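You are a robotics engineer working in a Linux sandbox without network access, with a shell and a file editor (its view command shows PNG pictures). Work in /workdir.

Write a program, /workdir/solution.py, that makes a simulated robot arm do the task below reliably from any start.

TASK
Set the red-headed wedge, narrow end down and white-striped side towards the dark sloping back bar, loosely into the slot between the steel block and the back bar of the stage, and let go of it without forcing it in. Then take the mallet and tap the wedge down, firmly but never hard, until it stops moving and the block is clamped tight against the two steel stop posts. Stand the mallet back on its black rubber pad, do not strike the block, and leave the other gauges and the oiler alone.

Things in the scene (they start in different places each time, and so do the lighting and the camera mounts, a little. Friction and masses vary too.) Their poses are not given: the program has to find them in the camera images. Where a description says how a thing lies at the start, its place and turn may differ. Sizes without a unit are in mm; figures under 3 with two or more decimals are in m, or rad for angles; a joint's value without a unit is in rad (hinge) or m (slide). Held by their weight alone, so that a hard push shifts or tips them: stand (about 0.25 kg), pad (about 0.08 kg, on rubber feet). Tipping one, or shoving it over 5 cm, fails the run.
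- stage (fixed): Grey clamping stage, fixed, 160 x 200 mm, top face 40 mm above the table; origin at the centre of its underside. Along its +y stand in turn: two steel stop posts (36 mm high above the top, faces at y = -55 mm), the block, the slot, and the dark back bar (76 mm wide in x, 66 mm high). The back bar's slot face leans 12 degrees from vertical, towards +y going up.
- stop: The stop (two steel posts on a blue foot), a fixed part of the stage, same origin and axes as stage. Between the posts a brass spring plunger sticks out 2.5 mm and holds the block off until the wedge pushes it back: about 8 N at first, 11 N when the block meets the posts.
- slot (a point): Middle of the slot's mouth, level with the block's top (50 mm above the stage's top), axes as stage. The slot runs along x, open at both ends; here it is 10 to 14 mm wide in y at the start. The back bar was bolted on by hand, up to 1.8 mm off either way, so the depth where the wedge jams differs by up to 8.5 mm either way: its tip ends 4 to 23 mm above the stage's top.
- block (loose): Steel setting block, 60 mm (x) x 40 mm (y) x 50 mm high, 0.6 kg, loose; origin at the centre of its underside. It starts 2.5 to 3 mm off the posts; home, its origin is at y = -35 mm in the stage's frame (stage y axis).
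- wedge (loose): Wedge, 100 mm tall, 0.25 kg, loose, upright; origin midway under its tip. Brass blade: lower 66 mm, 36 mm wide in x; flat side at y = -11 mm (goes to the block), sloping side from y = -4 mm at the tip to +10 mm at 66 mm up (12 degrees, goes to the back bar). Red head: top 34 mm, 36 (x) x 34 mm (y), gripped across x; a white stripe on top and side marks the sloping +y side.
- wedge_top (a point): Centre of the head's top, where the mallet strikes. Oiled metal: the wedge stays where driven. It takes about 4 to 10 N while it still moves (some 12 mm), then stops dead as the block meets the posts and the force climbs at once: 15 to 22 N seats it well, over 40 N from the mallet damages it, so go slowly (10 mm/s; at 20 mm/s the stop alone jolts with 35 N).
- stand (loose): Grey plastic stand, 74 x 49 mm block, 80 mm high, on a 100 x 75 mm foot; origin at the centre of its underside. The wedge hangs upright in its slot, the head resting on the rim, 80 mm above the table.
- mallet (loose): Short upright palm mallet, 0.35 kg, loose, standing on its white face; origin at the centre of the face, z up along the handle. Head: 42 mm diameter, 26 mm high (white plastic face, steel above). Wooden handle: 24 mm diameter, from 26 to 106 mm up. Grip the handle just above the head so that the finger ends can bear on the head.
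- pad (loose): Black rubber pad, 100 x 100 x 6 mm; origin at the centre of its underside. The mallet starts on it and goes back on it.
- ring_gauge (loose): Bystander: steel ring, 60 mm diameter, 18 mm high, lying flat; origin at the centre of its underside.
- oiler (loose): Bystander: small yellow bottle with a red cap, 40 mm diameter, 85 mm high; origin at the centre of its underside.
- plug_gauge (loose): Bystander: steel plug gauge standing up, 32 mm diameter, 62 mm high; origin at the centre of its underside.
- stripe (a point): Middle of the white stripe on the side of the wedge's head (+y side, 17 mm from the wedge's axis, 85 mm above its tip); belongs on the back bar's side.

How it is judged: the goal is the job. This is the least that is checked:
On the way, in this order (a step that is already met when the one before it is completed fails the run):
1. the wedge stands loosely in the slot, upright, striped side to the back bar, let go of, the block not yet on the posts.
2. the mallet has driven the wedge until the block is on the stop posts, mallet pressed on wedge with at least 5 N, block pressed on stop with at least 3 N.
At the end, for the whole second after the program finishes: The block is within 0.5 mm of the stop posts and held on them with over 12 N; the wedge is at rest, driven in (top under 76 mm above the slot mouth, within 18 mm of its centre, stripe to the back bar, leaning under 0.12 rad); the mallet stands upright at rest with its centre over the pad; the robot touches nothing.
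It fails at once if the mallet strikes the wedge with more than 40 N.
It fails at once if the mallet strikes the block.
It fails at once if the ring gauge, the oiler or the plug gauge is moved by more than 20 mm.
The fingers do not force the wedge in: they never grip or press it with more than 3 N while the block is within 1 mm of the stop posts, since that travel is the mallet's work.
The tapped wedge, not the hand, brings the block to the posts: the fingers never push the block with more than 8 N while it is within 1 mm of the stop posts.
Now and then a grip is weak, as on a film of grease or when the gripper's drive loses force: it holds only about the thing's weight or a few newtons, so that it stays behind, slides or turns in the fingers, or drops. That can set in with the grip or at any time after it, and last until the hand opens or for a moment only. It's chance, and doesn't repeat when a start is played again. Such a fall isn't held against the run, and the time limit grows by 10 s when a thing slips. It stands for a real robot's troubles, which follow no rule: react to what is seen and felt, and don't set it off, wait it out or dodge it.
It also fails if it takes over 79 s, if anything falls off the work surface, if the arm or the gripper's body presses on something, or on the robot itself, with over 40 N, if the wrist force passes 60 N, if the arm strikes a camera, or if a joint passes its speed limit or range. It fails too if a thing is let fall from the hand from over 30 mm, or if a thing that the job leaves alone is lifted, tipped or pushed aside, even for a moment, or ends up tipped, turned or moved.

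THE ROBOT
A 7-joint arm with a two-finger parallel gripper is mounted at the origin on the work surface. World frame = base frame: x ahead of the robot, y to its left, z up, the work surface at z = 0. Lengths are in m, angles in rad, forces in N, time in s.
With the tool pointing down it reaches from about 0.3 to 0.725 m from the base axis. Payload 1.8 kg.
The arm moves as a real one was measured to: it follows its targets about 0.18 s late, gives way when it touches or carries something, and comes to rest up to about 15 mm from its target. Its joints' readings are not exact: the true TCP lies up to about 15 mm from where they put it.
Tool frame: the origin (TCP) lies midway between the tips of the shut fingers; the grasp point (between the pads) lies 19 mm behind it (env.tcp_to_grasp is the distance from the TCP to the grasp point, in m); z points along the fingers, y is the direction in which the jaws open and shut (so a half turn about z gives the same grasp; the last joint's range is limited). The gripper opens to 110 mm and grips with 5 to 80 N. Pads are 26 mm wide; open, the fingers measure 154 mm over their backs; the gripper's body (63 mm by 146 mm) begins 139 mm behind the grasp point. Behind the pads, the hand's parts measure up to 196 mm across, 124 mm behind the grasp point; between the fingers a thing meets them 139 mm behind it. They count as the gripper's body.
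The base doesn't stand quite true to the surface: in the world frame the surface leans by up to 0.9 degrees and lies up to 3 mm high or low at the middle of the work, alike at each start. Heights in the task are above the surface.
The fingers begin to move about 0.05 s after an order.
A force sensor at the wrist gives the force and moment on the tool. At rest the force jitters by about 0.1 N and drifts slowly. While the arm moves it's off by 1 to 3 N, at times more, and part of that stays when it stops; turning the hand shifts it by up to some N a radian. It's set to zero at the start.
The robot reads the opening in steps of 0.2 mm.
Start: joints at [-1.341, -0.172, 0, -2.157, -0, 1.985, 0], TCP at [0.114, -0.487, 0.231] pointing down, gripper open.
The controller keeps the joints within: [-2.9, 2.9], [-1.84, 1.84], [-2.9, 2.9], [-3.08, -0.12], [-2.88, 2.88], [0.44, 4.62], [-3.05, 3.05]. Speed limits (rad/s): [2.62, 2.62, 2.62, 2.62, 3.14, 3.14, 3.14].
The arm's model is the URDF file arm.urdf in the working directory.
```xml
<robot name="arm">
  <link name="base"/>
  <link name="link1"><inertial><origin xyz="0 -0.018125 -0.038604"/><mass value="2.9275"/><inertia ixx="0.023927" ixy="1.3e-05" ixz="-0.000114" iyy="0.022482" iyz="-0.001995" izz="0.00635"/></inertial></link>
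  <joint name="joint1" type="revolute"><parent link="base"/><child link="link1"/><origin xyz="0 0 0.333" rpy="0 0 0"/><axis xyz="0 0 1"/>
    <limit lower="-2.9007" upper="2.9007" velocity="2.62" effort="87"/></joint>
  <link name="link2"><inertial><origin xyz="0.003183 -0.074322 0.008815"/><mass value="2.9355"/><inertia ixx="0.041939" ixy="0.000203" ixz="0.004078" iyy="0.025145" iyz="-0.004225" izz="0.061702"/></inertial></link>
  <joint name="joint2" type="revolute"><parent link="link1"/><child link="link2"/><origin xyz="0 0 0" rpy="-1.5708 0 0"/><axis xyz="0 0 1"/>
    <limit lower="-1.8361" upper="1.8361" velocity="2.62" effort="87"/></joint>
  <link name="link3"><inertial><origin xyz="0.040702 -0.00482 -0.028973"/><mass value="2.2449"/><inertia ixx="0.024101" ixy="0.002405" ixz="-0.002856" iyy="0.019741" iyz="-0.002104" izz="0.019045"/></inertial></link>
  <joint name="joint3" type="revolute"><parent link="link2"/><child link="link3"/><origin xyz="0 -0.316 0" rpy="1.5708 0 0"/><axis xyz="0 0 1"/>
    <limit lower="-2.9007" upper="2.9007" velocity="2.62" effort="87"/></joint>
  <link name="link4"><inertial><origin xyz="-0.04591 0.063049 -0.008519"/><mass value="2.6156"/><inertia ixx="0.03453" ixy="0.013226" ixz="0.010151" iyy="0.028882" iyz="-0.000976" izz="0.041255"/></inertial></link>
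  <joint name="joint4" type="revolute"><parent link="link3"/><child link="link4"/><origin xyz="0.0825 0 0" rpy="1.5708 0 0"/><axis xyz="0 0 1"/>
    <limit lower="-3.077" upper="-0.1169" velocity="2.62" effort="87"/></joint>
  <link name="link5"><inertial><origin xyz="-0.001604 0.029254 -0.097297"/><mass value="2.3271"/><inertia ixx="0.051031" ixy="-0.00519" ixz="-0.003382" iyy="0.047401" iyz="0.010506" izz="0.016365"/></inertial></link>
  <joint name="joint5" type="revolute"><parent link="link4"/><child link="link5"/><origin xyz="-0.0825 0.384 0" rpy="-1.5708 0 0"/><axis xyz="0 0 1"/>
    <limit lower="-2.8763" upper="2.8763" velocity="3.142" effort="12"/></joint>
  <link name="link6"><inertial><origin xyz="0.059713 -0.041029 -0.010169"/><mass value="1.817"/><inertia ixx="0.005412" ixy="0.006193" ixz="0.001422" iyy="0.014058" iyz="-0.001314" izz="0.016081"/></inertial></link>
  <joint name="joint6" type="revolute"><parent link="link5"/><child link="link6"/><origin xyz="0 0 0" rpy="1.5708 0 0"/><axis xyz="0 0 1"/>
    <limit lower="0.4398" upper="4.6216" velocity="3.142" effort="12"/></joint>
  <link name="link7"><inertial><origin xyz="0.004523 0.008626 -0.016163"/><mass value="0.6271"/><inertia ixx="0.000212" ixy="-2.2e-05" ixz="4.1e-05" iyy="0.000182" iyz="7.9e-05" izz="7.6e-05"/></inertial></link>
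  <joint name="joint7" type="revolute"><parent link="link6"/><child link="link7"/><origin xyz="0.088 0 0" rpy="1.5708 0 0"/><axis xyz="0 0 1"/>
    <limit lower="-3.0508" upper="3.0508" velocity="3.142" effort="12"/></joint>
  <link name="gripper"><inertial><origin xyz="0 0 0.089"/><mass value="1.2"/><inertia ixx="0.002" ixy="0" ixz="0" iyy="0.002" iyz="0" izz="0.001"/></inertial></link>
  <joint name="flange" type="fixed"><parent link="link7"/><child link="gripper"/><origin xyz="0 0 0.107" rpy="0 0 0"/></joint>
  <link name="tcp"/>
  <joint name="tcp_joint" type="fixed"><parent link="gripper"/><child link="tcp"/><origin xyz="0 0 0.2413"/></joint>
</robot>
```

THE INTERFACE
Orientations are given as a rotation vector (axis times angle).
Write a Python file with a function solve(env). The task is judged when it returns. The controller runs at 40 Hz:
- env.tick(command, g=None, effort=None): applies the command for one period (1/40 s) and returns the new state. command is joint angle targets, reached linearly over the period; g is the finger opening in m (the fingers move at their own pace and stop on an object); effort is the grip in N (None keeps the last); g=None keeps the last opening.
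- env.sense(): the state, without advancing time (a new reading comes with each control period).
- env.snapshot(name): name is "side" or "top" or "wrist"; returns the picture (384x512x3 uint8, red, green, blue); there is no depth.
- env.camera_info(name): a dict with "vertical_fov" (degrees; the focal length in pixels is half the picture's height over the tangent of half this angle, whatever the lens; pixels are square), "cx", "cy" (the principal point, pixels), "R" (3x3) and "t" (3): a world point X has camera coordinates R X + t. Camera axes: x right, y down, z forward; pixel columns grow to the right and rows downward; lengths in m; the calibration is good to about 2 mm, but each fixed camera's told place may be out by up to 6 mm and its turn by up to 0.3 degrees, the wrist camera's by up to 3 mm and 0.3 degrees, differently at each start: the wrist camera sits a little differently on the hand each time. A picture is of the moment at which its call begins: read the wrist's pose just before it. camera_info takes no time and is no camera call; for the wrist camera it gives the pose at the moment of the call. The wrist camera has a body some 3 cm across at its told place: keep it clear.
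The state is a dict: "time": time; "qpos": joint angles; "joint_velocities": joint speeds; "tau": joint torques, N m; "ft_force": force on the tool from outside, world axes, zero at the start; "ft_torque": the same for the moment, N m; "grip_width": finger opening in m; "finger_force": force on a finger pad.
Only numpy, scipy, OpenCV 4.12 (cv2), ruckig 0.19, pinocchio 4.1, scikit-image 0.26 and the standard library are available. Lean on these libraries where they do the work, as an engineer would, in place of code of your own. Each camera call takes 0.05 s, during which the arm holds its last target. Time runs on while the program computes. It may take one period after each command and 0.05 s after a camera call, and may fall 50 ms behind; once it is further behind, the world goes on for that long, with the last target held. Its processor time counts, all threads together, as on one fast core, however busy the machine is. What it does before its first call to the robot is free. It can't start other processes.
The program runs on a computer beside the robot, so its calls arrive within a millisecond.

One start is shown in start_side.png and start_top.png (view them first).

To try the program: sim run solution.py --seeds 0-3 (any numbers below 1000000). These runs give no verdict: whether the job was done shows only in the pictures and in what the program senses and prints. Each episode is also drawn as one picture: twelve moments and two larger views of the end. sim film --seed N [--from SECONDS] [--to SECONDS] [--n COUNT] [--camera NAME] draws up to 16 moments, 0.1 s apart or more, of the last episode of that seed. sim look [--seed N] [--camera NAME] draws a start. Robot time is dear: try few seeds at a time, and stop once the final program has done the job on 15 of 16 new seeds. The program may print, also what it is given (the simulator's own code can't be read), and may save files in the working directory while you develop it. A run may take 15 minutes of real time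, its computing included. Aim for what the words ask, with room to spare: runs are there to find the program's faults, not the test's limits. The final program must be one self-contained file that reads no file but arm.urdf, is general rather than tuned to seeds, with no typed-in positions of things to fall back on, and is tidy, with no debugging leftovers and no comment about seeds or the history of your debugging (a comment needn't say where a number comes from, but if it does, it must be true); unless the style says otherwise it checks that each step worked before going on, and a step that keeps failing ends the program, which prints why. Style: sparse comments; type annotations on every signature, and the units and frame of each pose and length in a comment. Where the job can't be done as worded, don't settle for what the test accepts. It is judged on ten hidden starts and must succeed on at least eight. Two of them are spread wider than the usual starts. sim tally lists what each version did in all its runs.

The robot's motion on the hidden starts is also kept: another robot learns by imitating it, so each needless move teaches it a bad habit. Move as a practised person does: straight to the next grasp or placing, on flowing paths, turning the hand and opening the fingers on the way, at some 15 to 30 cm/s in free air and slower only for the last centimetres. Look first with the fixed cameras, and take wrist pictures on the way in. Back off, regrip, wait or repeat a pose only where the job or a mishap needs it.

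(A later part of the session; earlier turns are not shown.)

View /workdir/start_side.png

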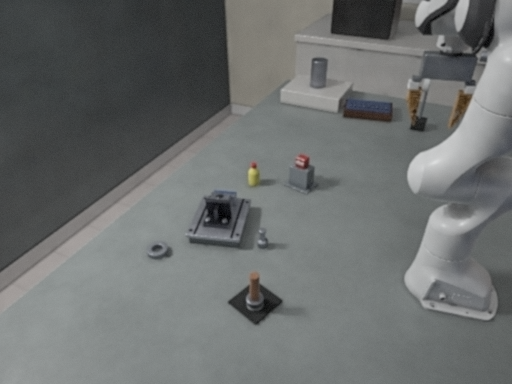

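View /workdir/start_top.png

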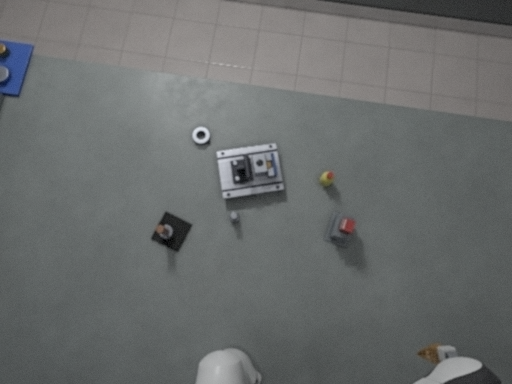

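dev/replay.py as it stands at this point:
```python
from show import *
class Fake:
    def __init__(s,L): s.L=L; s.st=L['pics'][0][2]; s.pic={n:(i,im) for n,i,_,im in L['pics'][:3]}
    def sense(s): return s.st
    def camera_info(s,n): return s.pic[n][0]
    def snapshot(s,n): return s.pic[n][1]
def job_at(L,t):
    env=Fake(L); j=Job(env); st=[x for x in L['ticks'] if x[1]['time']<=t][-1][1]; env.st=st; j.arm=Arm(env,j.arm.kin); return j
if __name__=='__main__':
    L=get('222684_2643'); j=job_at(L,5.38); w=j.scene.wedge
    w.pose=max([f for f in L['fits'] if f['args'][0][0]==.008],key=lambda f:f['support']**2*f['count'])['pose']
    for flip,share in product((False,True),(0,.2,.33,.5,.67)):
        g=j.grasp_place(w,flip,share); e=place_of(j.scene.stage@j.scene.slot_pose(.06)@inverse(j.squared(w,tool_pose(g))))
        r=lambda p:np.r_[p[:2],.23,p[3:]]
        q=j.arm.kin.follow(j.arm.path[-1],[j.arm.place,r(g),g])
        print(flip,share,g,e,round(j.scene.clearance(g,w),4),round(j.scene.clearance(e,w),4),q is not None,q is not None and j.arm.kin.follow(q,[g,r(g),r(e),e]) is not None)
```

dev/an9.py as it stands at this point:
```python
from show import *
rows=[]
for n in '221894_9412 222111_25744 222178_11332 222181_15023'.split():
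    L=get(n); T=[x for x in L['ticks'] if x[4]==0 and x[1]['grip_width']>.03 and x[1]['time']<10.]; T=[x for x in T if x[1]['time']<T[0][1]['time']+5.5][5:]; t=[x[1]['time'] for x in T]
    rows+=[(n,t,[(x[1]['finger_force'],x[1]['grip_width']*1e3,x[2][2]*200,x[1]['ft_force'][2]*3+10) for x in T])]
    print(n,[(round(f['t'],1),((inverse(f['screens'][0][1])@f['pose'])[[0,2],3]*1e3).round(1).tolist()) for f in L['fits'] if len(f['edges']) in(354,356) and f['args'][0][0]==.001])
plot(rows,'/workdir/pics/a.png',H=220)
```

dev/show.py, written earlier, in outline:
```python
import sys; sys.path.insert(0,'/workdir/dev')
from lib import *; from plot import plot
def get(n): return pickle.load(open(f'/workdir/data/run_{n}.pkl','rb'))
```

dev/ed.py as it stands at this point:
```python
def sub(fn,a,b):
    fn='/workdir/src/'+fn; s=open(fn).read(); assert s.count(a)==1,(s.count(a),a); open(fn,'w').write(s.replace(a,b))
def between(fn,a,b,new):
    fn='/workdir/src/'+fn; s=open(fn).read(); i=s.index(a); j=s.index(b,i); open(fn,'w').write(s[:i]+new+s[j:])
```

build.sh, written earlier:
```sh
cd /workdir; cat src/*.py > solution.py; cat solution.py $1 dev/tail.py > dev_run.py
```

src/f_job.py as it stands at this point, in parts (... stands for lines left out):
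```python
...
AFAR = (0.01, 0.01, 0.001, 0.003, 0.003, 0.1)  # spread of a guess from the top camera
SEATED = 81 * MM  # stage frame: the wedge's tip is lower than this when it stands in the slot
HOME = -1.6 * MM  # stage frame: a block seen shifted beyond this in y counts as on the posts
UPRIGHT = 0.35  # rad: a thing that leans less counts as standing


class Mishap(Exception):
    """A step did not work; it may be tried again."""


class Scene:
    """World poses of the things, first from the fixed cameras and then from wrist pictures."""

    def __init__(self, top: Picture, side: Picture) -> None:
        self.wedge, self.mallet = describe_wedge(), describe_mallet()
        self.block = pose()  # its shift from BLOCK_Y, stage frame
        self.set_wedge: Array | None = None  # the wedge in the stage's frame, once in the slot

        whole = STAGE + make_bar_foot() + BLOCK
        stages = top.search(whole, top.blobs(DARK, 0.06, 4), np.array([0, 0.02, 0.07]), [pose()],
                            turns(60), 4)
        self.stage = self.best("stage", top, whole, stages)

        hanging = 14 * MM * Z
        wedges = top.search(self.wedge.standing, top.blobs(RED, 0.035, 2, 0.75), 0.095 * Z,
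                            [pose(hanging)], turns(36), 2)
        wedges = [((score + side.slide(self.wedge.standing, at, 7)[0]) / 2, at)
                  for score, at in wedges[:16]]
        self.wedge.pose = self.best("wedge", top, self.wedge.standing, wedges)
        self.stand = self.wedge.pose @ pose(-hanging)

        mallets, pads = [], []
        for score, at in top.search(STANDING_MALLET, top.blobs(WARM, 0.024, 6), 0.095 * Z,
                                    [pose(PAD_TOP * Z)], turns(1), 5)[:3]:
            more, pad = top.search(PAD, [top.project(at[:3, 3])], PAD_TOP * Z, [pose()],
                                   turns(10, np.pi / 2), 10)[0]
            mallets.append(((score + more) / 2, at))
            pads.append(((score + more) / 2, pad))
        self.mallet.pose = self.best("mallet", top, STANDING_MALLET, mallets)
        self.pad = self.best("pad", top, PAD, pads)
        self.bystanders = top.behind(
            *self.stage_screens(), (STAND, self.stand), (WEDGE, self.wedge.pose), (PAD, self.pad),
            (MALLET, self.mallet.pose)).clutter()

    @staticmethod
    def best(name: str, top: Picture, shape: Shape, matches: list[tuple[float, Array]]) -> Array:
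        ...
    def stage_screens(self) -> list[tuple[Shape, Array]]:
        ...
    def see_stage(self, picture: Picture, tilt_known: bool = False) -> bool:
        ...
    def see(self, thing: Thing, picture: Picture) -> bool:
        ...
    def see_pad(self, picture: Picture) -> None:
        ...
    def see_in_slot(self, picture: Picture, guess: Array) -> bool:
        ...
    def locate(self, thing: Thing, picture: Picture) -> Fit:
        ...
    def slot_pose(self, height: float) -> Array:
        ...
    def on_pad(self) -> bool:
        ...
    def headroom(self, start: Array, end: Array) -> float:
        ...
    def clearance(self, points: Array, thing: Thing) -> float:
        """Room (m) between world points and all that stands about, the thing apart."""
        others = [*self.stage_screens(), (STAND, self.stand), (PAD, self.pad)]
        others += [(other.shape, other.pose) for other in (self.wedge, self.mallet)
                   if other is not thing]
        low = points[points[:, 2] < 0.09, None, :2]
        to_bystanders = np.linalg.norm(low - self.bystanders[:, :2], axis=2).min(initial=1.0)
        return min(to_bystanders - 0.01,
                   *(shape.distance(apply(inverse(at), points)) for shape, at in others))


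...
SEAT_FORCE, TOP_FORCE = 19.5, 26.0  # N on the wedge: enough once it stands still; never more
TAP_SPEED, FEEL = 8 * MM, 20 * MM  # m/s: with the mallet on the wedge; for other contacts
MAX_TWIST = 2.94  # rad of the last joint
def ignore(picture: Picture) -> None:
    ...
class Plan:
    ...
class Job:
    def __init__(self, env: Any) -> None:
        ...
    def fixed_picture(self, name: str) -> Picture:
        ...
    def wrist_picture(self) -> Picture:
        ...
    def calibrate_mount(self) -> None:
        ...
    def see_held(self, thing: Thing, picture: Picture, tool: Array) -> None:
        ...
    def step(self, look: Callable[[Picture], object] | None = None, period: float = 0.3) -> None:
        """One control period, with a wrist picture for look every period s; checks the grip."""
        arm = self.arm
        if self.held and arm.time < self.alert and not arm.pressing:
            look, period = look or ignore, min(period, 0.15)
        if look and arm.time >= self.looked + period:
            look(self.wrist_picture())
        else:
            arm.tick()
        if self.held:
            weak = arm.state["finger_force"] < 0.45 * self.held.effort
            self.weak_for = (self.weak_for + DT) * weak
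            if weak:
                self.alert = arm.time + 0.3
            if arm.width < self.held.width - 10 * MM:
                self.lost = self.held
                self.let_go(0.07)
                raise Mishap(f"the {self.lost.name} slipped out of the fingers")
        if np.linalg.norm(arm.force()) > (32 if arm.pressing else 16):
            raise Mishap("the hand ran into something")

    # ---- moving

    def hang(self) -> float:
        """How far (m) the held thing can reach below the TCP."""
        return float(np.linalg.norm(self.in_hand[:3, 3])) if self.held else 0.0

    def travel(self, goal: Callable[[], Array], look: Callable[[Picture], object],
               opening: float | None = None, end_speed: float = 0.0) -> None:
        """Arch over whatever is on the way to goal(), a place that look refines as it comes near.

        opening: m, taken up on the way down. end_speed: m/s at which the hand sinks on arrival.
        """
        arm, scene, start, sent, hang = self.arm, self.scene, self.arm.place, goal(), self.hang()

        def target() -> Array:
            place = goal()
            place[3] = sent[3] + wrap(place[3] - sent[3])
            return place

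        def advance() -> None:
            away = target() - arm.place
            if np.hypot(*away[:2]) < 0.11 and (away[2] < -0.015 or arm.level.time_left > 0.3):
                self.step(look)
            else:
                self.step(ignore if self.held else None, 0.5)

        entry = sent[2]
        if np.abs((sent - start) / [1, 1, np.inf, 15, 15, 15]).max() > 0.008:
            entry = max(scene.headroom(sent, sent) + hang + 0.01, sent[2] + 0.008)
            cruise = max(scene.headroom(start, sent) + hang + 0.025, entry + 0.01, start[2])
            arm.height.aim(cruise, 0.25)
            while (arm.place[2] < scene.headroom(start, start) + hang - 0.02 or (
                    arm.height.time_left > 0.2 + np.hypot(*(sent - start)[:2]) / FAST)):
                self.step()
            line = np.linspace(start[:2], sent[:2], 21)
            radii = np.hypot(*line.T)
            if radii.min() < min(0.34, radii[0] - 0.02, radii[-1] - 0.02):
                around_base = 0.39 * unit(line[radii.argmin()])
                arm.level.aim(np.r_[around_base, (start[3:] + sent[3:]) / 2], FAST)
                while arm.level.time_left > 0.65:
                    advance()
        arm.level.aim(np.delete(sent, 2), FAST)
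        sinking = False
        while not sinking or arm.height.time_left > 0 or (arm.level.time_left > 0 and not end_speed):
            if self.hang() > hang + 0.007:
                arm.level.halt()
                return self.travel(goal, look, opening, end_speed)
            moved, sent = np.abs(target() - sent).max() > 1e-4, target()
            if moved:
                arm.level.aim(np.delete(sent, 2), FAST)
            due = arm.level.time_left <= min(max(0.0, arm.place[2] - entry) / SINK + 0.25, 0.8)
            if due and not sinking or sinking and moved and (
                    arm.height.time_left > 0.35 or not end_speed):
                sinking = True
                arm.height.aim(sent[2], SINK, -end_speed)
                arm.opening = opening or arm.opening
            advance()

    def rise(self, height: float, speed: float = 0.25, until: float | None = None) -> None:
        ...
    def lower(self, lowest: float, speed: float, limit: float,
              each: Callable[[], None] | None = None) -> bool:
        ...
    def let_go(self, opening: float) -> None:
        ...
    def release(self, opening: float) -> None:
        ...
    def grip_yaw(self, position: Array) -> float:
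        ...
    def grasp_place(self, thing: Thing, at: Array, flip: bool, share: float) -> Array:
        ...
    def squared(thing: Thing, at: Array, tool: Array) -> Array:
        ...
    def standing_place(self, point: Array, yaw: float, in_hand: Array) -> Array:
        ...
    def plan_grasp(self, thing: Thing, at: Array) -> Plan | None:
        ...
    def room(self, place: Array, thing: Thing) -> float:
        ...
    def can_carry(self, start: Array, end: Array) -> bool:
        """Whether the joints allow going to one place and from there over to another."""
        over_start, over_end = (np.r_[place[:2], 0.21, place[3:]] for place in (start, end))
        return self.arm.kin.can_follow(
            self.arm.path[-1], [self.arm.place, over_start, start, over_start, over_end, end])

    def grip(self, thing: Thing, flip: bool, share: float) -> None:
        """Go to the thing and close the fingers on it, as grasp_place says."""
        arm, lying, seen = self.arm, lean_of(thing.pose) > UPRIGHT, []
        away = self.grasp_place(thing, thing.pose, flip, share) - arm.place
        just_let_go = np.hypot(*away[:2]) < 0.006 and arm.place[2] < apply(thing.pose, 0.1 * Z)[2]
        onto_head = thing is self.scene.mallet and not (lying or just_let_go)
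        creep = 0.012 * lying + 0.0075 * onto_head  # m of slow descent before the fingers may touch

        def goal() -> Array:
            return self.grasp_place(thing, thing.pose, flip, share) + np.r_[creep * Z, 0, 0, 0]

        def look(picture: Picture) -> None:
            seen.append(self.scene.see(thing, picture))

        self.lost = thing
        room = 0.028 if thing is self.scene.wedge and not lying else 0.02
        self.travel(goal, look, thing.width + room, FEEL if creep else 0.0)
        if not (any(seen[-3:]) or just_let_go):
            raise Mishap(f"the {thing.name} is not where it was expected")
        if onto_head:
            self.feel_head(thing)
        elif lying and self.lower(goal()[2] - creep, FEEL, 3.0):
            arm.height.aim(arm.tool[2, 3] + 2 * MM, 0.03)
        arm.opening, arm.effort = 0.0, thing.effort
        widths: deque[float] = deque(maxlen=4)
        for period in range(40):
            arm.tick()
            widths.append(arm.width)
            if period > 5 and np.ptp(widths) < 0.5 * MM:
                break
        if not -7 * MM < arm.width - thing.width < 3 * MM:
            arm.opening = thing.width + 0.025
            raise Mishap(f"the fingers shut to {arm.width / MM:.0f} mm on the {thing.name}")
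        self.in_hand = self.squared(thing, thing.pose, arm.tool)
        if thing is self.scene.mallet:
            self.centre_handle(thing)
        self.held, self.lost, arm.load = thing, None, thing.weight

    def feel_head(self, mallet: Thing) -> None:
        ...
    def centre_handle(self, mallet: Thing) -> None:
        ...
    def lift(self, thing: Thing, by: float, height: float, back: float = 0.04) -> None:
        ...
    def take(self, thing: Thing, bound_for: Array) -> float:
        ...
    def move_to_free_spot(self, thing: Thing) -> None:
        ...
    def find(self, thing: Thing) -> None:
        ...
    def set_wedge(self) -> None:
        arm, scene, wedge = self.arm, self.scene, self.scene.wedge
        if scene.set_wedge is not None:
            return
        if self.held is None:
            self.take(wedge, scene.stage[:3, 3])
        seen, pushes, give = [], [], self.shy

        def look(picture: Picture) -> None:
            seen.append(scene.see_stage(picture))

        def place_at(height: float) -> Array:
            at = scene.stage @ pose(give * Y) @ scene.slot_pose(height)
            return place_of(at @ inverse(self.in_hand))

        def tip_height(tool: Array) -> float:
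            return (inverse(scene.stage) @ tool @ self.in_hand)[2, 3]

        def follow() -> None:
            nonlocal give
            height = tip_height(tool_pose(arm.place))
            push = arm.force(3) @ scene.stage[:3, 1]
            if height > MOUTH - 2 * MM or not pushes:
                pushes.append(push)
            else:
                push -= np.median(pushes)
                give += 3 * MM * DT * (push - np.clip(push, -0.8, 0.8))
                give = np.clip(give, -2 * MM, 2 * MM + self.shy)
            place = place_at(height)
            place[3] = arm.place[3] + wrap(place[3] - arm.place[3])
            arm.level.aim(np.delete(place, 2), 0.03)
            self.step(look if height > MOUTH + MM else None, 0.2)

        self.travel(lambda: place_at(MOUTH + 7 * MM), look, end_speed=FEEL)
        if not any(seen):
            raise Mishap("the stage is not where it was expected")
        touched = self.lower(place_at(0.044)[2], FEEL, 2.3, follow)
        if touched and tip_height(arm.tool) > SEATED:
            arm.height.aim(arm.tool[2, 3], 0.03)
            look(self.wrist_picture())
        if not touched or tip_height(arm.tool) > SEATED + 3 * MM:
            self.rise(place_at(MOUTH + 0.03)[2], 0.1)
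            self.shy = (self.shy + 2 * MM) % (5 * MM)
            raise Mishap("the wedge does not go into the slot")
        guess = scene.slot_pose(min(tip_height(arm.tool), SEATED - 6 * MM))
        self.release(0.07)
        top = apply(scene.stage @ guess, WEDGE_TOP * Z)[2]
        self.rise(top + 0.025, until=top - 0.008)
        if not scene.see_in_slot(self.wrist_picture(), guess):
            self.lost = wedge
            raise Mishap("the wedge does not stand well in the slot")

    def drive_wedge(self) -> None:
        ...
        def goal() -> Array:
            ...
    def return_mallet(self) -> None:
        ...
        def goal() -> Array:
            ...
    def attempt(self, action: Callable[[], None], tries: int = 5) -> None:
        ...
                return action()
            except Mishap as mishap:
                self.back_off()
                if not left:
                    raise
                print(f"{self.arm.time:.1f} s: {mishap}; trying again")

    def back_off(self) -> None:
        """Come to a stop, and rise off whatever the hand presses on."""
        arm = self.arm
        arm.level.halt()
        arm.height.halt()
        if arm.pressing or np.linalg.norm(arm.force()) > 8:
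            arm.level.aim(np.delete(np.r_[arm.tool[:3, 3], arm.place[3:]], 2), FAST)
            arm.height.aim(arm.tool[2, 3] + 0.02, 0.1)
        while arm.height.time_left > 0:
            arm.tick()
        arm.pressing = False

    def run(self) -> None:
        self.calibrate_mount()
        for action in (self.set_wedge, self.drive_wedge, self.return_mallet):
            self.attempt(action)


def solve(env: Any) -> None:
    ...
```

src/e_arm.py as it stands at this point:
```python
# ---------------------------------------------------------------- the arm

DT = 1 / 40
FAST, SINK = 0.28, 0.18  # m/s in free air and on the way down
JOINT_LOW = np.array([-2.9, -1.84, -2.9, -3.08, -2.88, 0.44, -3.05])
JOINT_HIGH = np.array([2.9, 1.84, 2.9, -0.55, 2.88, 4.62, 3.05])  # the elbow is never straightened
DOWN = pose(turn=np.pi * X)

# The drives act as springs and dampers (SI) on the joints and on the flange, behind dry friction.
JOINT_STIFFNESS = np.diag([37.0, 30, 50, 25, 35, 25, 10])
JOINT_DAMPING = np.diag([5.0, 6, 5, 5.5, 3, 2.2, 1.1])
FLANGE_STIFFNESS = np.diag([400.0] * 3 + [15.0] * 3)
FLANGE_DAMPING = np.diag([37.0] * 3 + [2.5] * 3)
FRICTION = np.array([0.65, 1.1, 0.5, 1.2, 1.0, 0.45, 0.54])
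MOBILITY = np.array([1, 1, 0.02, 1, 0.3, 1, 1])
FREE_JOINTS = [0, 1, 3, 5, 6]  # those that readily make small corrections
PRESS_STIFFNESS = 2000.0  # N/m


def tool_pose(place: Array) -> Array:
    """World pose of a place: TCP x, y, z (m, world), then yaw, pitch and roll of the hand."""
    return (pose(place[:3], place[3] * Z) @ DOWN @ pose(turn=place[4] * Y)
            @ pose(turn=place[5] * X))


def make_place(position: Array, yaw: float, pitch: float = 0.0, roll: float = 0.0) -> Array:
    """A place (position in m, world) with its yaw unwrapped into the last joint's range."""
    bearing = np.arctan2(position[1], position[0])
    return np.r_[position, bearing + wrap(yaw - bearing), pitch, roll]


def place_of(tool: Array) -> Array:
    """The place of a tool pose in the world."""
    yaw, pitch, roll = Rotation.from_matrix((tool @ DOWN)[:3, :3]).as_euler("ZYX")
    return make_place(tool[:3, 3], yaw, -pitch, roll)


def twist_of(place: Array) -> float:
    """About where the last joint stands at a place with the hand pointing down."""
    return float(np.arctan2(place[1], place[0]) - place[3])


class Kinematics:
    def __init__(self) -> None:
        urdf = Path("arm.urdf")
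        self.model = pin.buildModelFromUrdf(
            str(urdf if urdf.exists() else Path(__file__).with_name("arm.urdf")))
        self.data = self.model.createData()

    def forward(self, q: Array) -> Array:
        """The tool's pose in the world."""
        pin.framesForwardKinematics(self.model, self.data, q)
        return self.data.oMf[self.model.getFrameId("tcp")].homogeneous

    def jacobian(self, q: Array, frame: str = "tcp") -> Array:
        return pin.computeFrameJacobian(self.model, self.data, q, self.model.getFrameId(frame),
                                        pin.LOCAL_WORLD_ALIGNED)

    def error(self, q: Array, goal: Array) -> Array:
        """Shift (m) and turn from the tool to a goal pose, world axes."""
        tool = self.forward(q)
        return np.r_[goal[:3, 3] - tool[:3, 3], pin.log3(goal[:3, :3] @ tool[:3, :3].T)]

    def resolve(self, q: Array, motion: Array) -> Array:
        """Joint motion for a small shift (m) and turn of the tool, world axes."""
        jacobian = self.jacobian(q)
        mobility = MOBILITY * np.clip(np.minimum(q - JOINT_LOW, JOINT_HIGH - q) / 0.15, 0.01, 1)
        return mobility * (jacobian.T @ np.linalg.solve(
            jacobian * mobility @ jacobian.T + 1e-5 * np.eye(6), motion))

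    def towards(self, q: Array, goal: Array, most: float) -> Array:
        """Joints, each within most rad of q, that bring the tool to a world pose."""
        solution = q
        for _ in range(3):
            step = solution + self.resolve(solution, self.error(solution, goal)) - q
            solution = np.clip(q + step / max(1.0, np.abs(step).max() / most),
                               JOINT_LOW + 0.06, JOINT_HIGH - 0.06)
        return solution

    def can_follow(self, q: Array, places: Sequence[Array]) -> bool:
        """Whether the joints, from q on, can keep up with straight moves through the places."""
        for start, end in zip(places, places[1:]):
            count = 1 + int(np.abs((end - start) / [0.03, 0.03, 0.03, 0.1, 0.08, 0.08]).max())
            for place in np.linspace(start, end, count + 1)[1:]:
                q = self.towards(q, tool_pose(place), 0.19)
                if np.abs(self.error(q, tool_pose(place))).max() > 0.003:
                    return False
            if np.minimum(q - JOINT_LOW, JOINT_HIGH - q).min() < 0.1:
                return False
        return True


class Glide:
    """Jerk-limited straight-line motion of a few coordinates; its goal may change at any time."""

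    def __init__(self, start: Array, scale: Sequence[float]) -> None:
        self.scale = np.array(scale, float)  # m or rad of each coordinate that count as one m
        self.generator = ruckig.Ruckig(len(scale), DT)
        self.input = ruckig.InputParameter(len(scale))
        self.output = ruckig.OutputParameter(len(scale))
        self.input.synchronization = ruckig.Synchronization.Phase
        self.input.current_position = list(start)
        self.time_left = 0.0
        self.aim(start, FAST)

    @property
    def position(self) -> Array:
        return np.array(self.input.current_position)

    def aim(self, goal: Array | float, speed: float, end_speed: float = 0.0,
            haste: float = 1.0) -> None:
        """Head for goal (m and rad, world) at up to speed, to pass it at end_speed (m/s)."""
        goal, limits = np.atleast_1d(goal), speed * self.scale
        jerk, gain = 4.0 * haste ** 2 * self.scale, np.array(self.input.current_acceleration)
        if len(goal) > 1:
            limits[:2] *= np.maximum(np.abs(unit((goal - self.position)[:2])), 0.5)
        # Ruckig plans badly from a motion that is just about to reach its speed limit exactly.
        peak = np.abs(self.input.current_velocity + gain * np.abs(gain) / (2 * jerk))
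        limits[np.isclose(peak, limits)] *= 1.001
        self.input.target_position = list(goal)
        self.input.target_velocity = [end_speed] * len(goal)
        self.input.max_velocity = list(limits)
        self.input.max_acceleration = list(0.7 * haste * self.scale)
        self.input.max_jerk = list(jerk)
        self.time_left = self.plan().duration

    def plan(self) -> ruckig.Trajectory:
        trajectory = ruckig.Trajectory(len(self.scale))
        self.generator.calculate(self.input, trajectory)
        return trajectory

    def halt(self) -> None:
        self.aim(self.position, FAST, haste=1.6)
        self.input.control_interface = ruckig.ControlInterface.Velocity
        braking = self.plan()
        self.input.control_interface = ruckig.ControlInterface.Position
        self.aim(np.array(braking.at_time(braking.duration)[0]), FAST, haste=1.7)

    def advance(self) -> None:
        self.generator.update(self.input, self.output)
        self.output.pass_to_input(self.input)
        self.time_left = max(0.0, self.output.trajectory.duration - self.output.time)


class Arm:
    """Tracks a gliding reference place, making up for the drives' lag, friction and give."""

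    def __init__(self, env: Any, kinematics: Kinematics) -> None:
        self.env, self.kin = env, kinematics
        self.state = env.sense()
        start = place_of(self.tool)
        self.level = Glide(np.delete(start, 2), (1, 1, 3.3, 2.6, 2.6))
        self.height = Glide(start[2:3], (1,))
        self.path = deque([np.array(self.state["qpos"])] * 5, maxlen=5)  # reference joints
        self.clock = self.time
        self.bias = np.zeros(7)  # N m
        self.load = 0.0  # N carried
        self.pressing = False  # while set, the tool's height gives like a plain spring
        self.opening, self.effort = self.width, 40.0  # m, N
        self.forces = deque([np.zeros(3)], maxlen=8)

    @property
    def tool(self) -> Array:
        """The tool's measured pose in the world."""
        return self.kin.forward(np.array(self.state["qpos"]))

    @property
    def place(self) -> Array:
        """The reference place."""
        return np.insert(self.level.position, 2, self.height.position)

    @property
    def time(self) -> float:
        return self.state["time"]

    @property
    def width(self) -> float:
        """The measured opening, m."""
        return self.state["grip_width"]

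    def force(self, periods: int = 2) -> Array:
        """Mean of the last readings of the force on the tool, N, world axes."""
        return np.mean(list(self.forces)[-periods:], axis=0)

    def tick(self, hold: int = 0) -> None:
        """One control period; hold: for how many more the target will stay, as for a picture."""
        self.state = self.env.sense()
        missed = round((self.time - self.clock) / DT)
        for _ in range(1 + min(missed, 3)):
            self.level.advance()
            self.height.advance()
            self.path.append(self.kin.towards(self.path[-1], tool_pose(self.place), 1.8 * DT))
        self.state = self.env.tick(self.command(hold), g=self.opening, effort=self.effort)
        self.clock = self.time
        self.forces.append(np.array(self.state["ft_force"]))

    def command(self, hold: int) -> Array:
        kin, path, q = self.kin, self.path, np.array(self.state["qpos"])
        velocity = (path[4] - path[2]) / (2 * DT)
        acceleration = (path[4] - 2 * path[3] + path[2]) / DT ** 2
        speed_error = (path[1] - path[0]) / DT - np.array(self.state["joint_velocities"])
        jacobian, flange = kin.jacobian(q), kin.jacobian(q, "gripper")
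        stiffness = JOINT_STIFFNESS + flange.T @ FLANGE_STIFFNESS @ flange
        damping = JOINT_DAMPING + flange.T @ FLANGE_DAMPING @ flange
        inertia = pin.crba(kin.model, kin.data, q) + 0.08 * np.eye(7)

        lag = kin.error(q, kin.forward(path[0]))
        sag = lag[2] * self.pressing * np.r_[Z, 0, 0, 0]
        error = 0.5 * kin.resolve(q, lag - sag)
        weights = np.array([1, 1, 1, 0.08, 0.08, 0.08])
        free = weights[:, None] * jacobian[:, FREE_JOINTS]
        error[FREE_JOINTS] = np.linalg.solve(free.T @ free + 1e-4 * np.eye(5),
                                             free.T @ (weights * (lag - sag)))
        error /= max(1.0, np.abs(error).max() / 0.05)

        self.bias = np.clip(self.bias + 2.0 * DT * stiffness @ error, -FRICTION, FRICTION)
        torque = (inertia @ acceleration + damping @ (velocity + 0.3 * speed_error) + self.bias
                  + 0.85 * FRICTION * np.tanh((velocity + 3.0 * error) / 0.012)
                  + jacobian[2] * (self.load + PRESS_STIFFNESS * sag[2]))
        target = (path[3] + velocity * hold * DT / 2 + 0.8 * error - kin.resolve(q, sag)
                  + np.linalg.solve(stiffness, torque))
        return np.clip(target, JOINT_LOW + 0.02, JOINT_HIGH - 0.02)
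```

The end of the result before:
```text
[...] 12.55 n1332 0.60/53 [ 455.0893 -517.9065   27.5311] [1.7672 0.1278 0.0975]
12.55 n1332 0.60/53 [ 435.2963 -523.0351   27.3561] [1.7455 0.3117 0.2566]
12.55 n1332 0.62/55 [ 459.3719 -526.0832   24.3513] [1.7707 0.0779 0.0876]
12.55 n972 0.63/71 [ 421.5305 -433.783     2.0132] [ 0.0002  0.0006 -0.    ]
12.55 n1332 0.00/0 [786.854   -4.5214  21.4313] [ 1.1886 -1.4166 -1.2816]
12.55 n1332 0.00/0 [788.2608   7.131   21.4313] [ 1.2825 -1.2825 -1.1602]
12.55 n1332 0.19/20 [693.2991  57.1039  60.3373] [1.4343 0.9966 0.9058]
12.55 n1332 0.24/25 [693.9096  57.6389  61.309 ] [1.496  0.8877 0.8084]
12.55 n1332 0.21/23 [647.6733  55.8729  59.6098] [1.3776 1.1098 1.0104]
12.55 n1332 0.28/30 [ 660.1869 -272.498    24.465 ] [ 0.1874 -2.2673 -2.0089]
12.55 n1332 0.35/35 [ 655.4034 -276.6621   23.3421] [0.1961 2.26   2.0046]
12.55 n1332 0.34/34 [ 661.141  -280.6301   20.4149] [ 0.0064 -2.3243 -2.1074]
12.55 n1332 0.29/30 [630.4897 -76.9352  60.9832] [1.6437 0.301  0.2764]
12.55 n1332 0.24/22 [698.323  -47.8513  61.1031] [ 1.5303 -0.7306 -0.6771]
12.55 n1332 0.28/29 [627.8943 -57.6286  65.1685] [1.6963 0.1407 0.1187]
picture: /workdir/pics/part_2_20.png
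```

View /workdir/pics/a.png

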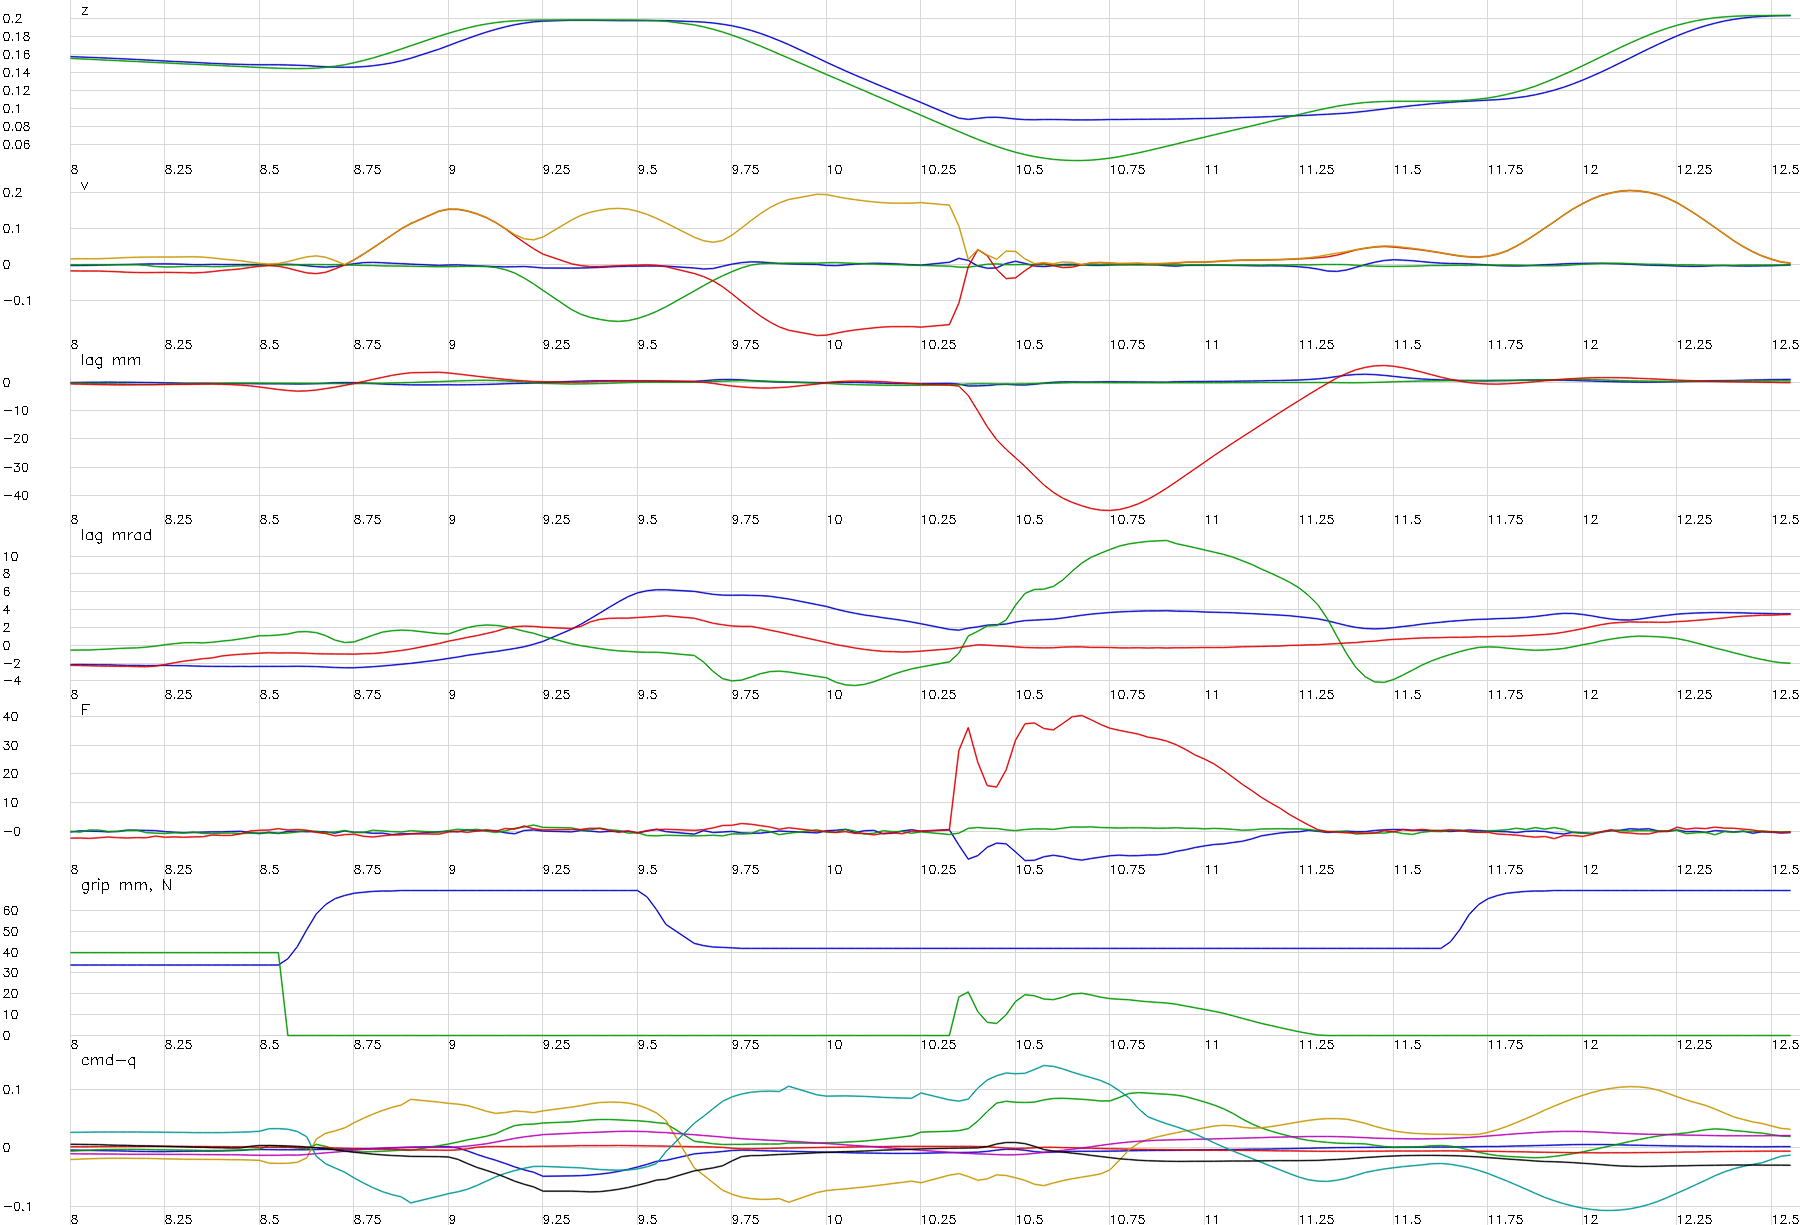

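```bash
cd /workdir/dev && cat > an9.py <<'E'
from replay import *
import sys
def cands(top):
    r=[]
    for score, at in top.search(STANDING_MALLET, top.blobs(WARM, 0.024, 6), 0.095 * Z,[pose(PAD_TOP * Z)], turns(1), 5):
        more, pad = top.search(PAD, [top.project(at[:3, 3])], PAD_TOP * Z, [pose()], turns(10, np.pi / 2), 10)[0]
        r.append((round(score,2),round(more,2),tuple(int(v) for v in at[:2,3]*1e3)))
    return r
L=get('223867_10468'); n,i,_,im=L['pics'][0]; top=Picture(im,i,told_pose(i))
print(cands(top)); v=im[...,::-1].copy()
for p in top.blobs(WARM,.024,6): cv2.circle(v,tuple(int(x) for x in p),9,(0,255,0))
cv2.imwrite('/workdir/pics/b.png',cv2.resize(v,None,fx=2.5,fy=2.5))
E
python an9.py
```

View /workdir/pics/b.png

```text
[(0.82, 0.22, (726, 233)), (0.64, 0.37, (635, 224)), (0.54, 0.6, (707, -121)), (0.52, 0.91, (415, -433)), (0.2, 0.4, (708, -162)), (0.2, 0.26, (143, -568))]
```

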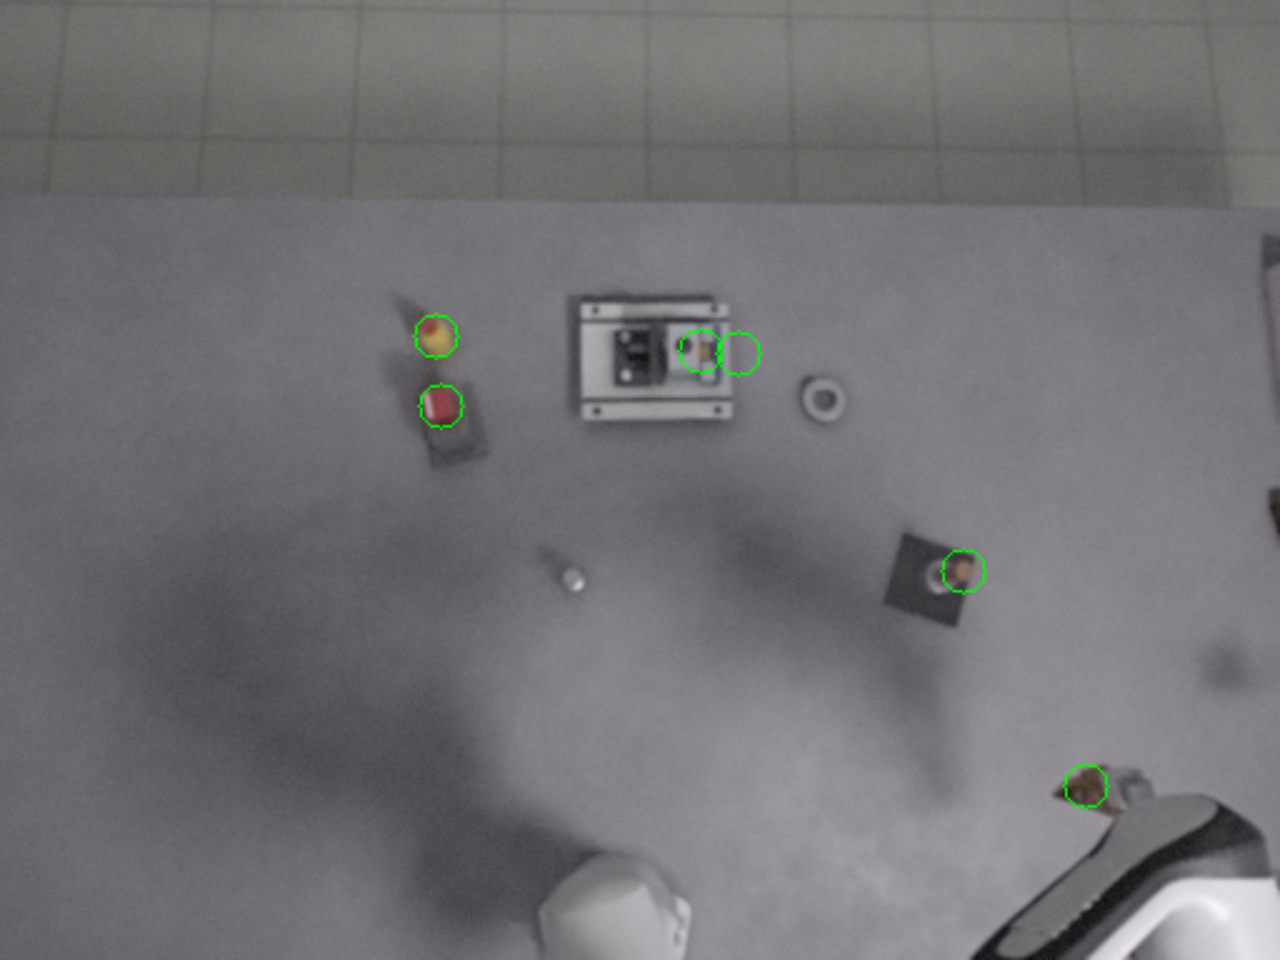

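```bash
cd /workdir && python dev/show.py 223853_10466 13 21; sim film --seed 15 --from 18.8 --to 20.9 --n 8; cd dev; python - <<'E'
from show import *
L=get('223853_10466')
for x in L['ticks']:
    if x[1]['time']>18.9 and round(x[1]['time']*40)%5==0: print(round(x[1]['time'],2),np.array(x[1]['qpos']).round(2),x[2].round(3))
E
```

View /workdir/pics/part_3_15.png

```text
picture: /workdir/pics/part_3_15.png
18.99 [ 0.29  0.67  0.01 -1.49 -0.81  1.43 -0.75] [ 0.573 -0.096  0.149  1.245 -1.05  -0.009]
19.12 [ 0.29  0.68  0.01 -1.49 -0.81  1.44 -0.75] [ 0.573 -0.096  0.15   1.245 -1.05  -0.009]
19.24 [ 0.28  0.67  0.01 -1.49 -0.81  1.44 -0.75] [ 0.573 -0.096  0.16   1.245 -1.05  -0.009]
19.49 [ 0.29  0.63  0.01 -1.49 -0.81  1.41 -0.78] [ 0.573 -0.095  0.194  1.238 -1.047 -0.009]
19.62 [ 0.29  0.62  0.01 -1.46 -0.8   1.37 -0.8 ] [ 0.572 -0.09   0.202  1.202 -1.035 -0.009]
19.74 [ 0.29  0.65  0.01 -1.39 -0.77  1.32 -0.79] [ 0.569 -0.079  0.203  1.13  -1.011 -0.009]
19.87 [ 0.28  0.71  0.01 -1.27 -0.71  1.25 -0.78] [ 0.565 -0.063  0.203  1.026 -0.976 -0.008]
19.99 [ 0.27  0.79  0.01 -1.13 -0.64  1.14 -0.75] [ 0.561 -0.045  0.203  0.91  -0.938 -0.008]
20.12 [ 0.26  0.89  0.01 -1.   -0.56  1.03 -0.7 ] [ 0.557 -0.028  0.203  0.795 -0.899 -0.008]
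20.24 [ 0.25  1.01  0.01 -0.88 -0.51  0.92 -0.67] [ 0.552 -0.01   0.203  0.679 -0.86  -0.007]
20.37 [ 0.25  1.13  0.   -0.76 -0.51  0.85 -0.64] [ 0.548  0.008  0.203  0.564 -0.822 -0.007]
20.49 [ 0.24  1.16  0.   -0.69 -0.5   0.77 -0.64] [ 0.544  0.025  0.203  0.448 -0.783 -0.007]
20.62 [ 0.24  1.2   0.   -0.67 -0.47  0.68 -0.64] [ 0.54   0.043  0.203  0.333 -0.744 -0.006]
20.74 [ 0.23  1.29  0.   -0.67 -0.46  0.62 -0.63] [ 0.535  0.06   0.203  0.217 -0.706 -0.006]
20.87 [ 0.22  1.4   0.   -0.66 -0.46  0.55 -0.62] [ 0.531  0.078  0.203  0.102 -0.667 -0.006]
```

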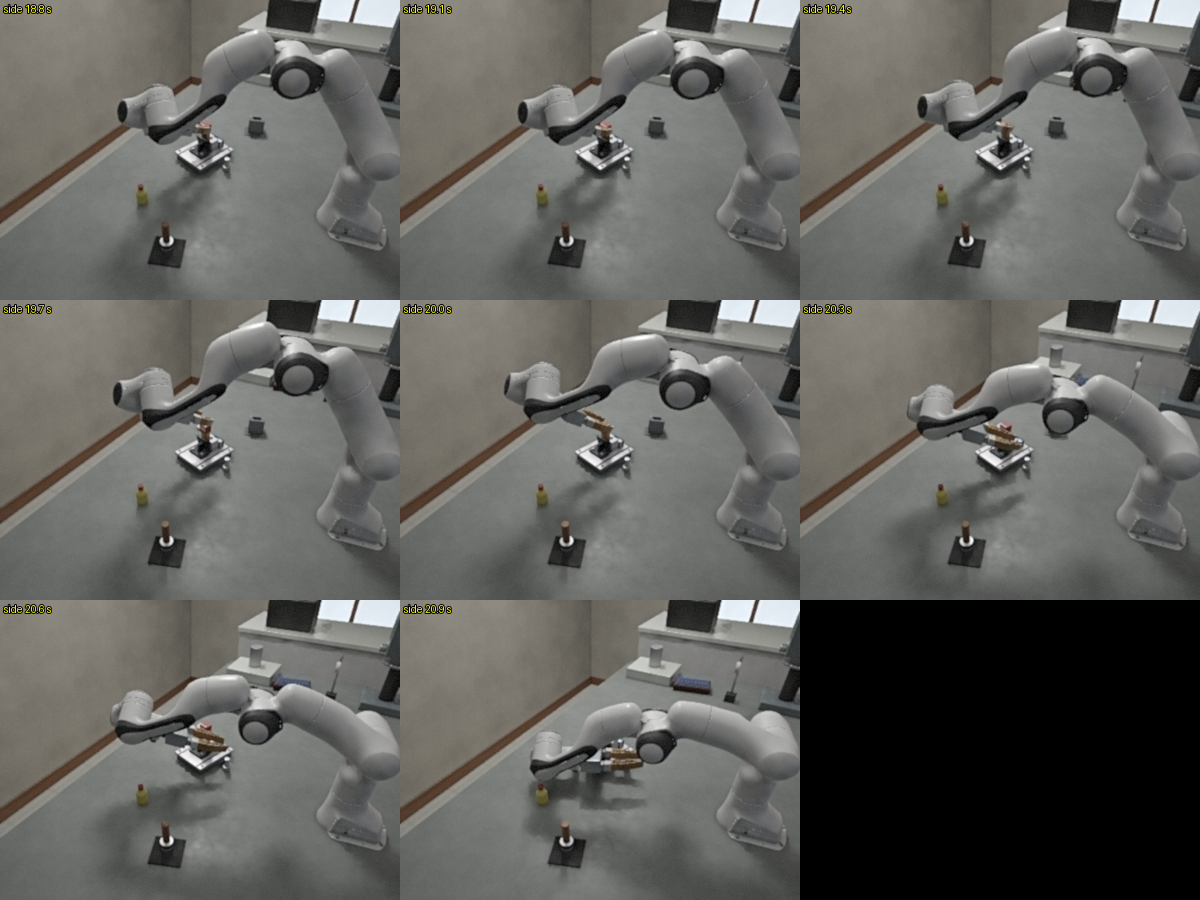

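```bash
cd /workdir/dev && python - <<'E'
from ed import *
f='f_job.py'
between(f,'        mallets, pads = [], []','        self.mallet.pose = self.best','''        mallets, pads = [], []
        taken = (STAGE, self.stage), (STAND, self.stand)
        for score, at in top.search(STANDING_MALLET, top.blobs(WARM, 0.024, 8), 0.095 * Z,
                                    [pose(PAD_TOP * Z)], turns(1), 5):
            if score > 0.2 and room_between(at[None, :3, 3], taken) > 0.02:
                more, pad = top.search(PAD, [top.project(at[:3, 3])], PAD_TOP * Z, [pose()],
                                       turns(10, np.pi / 2), 10)[0]
                mallets.append((more * score ** 0.5, at))
                pads.append((more * score ** 0.5, pad))
''')
sub(f,'''        return min(to_bystanders - 0.01,
                   *(shape.distance(apply(inverse(at), points)) for shape, at in others))
''','''        return min(to_bystanders - 0.01, room_between(points, others))
''')
sub(f,'''class Scene:
''','''def room_between(points: Array, shapes: Iterable[tuple[Shape, Array]]) -> float:
    """Room (m) between world points and shapes at their world poses."""
    return min(shape.distance(apply(inverse(at), points)) for shape, at in shapes)


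class Scene:
''')
# travel
sub(f,'''               opening: float | None = None, end_speed: float = 0.0) -> None:
''','''               opening: float | None = None, end_speed: float = 0.0,
               seen: Sequence[bool] = (True,)) -> None:
''')
sub(f,'''        opening: m, taken up on the way down. end_speed: m/s at which the hand sinks on arrival.
''','''        opening: m, taken up on the way down. end_speed: m/s at which the hand sinks on arrival.
        seen: look's verdicts as they come in; the hand stays up until one is true.
''')
sub(f,'''            if np.hypot(*away[:2]) < 0.11 and (away[2] < -0.015 or arm.level.time_left > 0.3):
                self.step(look)
            else:
                self.step(ignore if self.held else None, 0.5)
''','''            near = np.hypot(*away[:2]) < 0.11
            if near and not any(seen):
                self.step(look, 0.2)
            elif near and (away[2] < -0.015 or arm.level.time_left > 0.3):
                self.step(look)
            else:
                self.step(ignore if self.held else None, 0.5)
            if not any(seen) and len(seen) > 3 and arm.level.time_left == 0:
                raise Mishap("what the hand came for is not there")
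''')
sub(f,'''            line = np.linspace(start[:2], sent[:2], 21)
''','''            if not self.held and abs(start[4]) > 0.1:
                arm.level.aim(np.r_[start[:2], start[3], 0, 0], FAST)
                while arm.level.time_left > 0.3:
                    self.step()
            line = np.linspace(start[:2], sent[:2], 21)
''')
sub(f,'return self.travel(goal, look, opening, end_speed)','return self.travel(goal, look, opening, end_speed, seen)')
sub(f,'''            if due and not sinking or sinking and moved and (
                    arm.height.time_left > 0.35 or not end_speed):
''','''            adjust = sinking and moved and (arm.height.time_left > 0.35 or not end_speed)
            if adjust or due and any(seen) and not sinking:
''')
sub(f,'''        self.travel(goal, look, thing.width + room, FEEL if creep else 0.0)
        if not (any(seen[-3:]) or just_let_go):
''','''        seen.append(just_let_go)
        self.travel(goal, look, thing.width + room, FEEL if creep else 0.0, seen)
        if not any(seen[-3:]):
''')
sub(f,'''look, end_speed=FEEL)
        if not any(seen):
            raise Mishap("the stage is not where it was expected")
''','''look, end_speed=FEEL, seen=seen)
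''')
sub(f,'''            raise Mishap("the hand ran into something")
''','''            raise Mishap("the hand ran into something")
        if arm.astray:
            raise Mishap("the arm cannot reach where it has to go")
''')
between(f,'    def back_off(self)','    def run(self)','''    def back_off(self) -> None:
        """Come to a stop, and rise off whatever the hand presses on."""
        arm = self.arm
        if arm.pressing or arm.astray or np.linalg.norm(arm.force()) > 8:
            arm.start_here()
            arm.height.aim(arm.place[2] + 0.02, 0.1)
        else:
            arm.level.halt()
            arm.height.halt()
        while arm.height.time_left > 0:
            arm.tick()

''')
sub(f,'''        return self.arm.kin.can_follow(
            self.arm.path[-1], [self.arm.place, over_start, start, over_start, over_end, end])
''','''        here = self.arm.place
        return self.arm.kin.can_follow(self.arm.path[-1], [
            here, np.r_[here[:4], 0, 0], over_start, start, over_start, over_end, end])
''')
f='e_arm.py'
between(f,'        start = place_of(self.tool)','    @property\n    def tool','''        self.clock = self.time
        self.load = 0.0  # N carried
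        self.opening, self.effort = self.width, 40.0  # m, N
        self.forces = deque([np.zeros(3)], maxlen=8)
        self.start_here()

    def start_here(self) -> None:
        """Put the reference at rest where the arm is."""
        start = place_of(self.tool)
        self.level = Glide(np.delete(start, 2), (1, 1, 3.3, 2.6, 2.6))
        self.height = Glide(start[2:3], (1,))
        self.path = deque([np.array(self.state["qpos"])] * 5, maxlen=5)  # reference joints
        self.bias = np.zeros(7)  # N m
        self.pressing = False  # while set, the tool's height gives like a plain spring

''')
sub(f,'''    @property
    def time(self)''','''    @property
    def astray(self) -> bool:
        """Whether the joints fail to keep up with the reference place."""
        error = self.kin.error(self.path[-1], tool_pose(self.place))
        return bool(np.linalg.norm(error[:3]) > 0.02 or np.linalg.norm(error[3:]) > 0.08)

    @property
    def time(self)''')
E
cd .. && sh dev/build.sh; cat dev/build.sh; sim look --help | head -20; ls looks | head -3
```

```text
cd /workdir; cat src/*.py > solution.py; cat solution.py $1 dev/tail.py > dev_run.py
usage: sim look [-h] [--seed SEED] [--camera CAMERA]

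options:
  -h, --help       show this help message and exit
  --seed SEED
  --camera CAMERA
side_0.png
side_1.png
side_10.png
```

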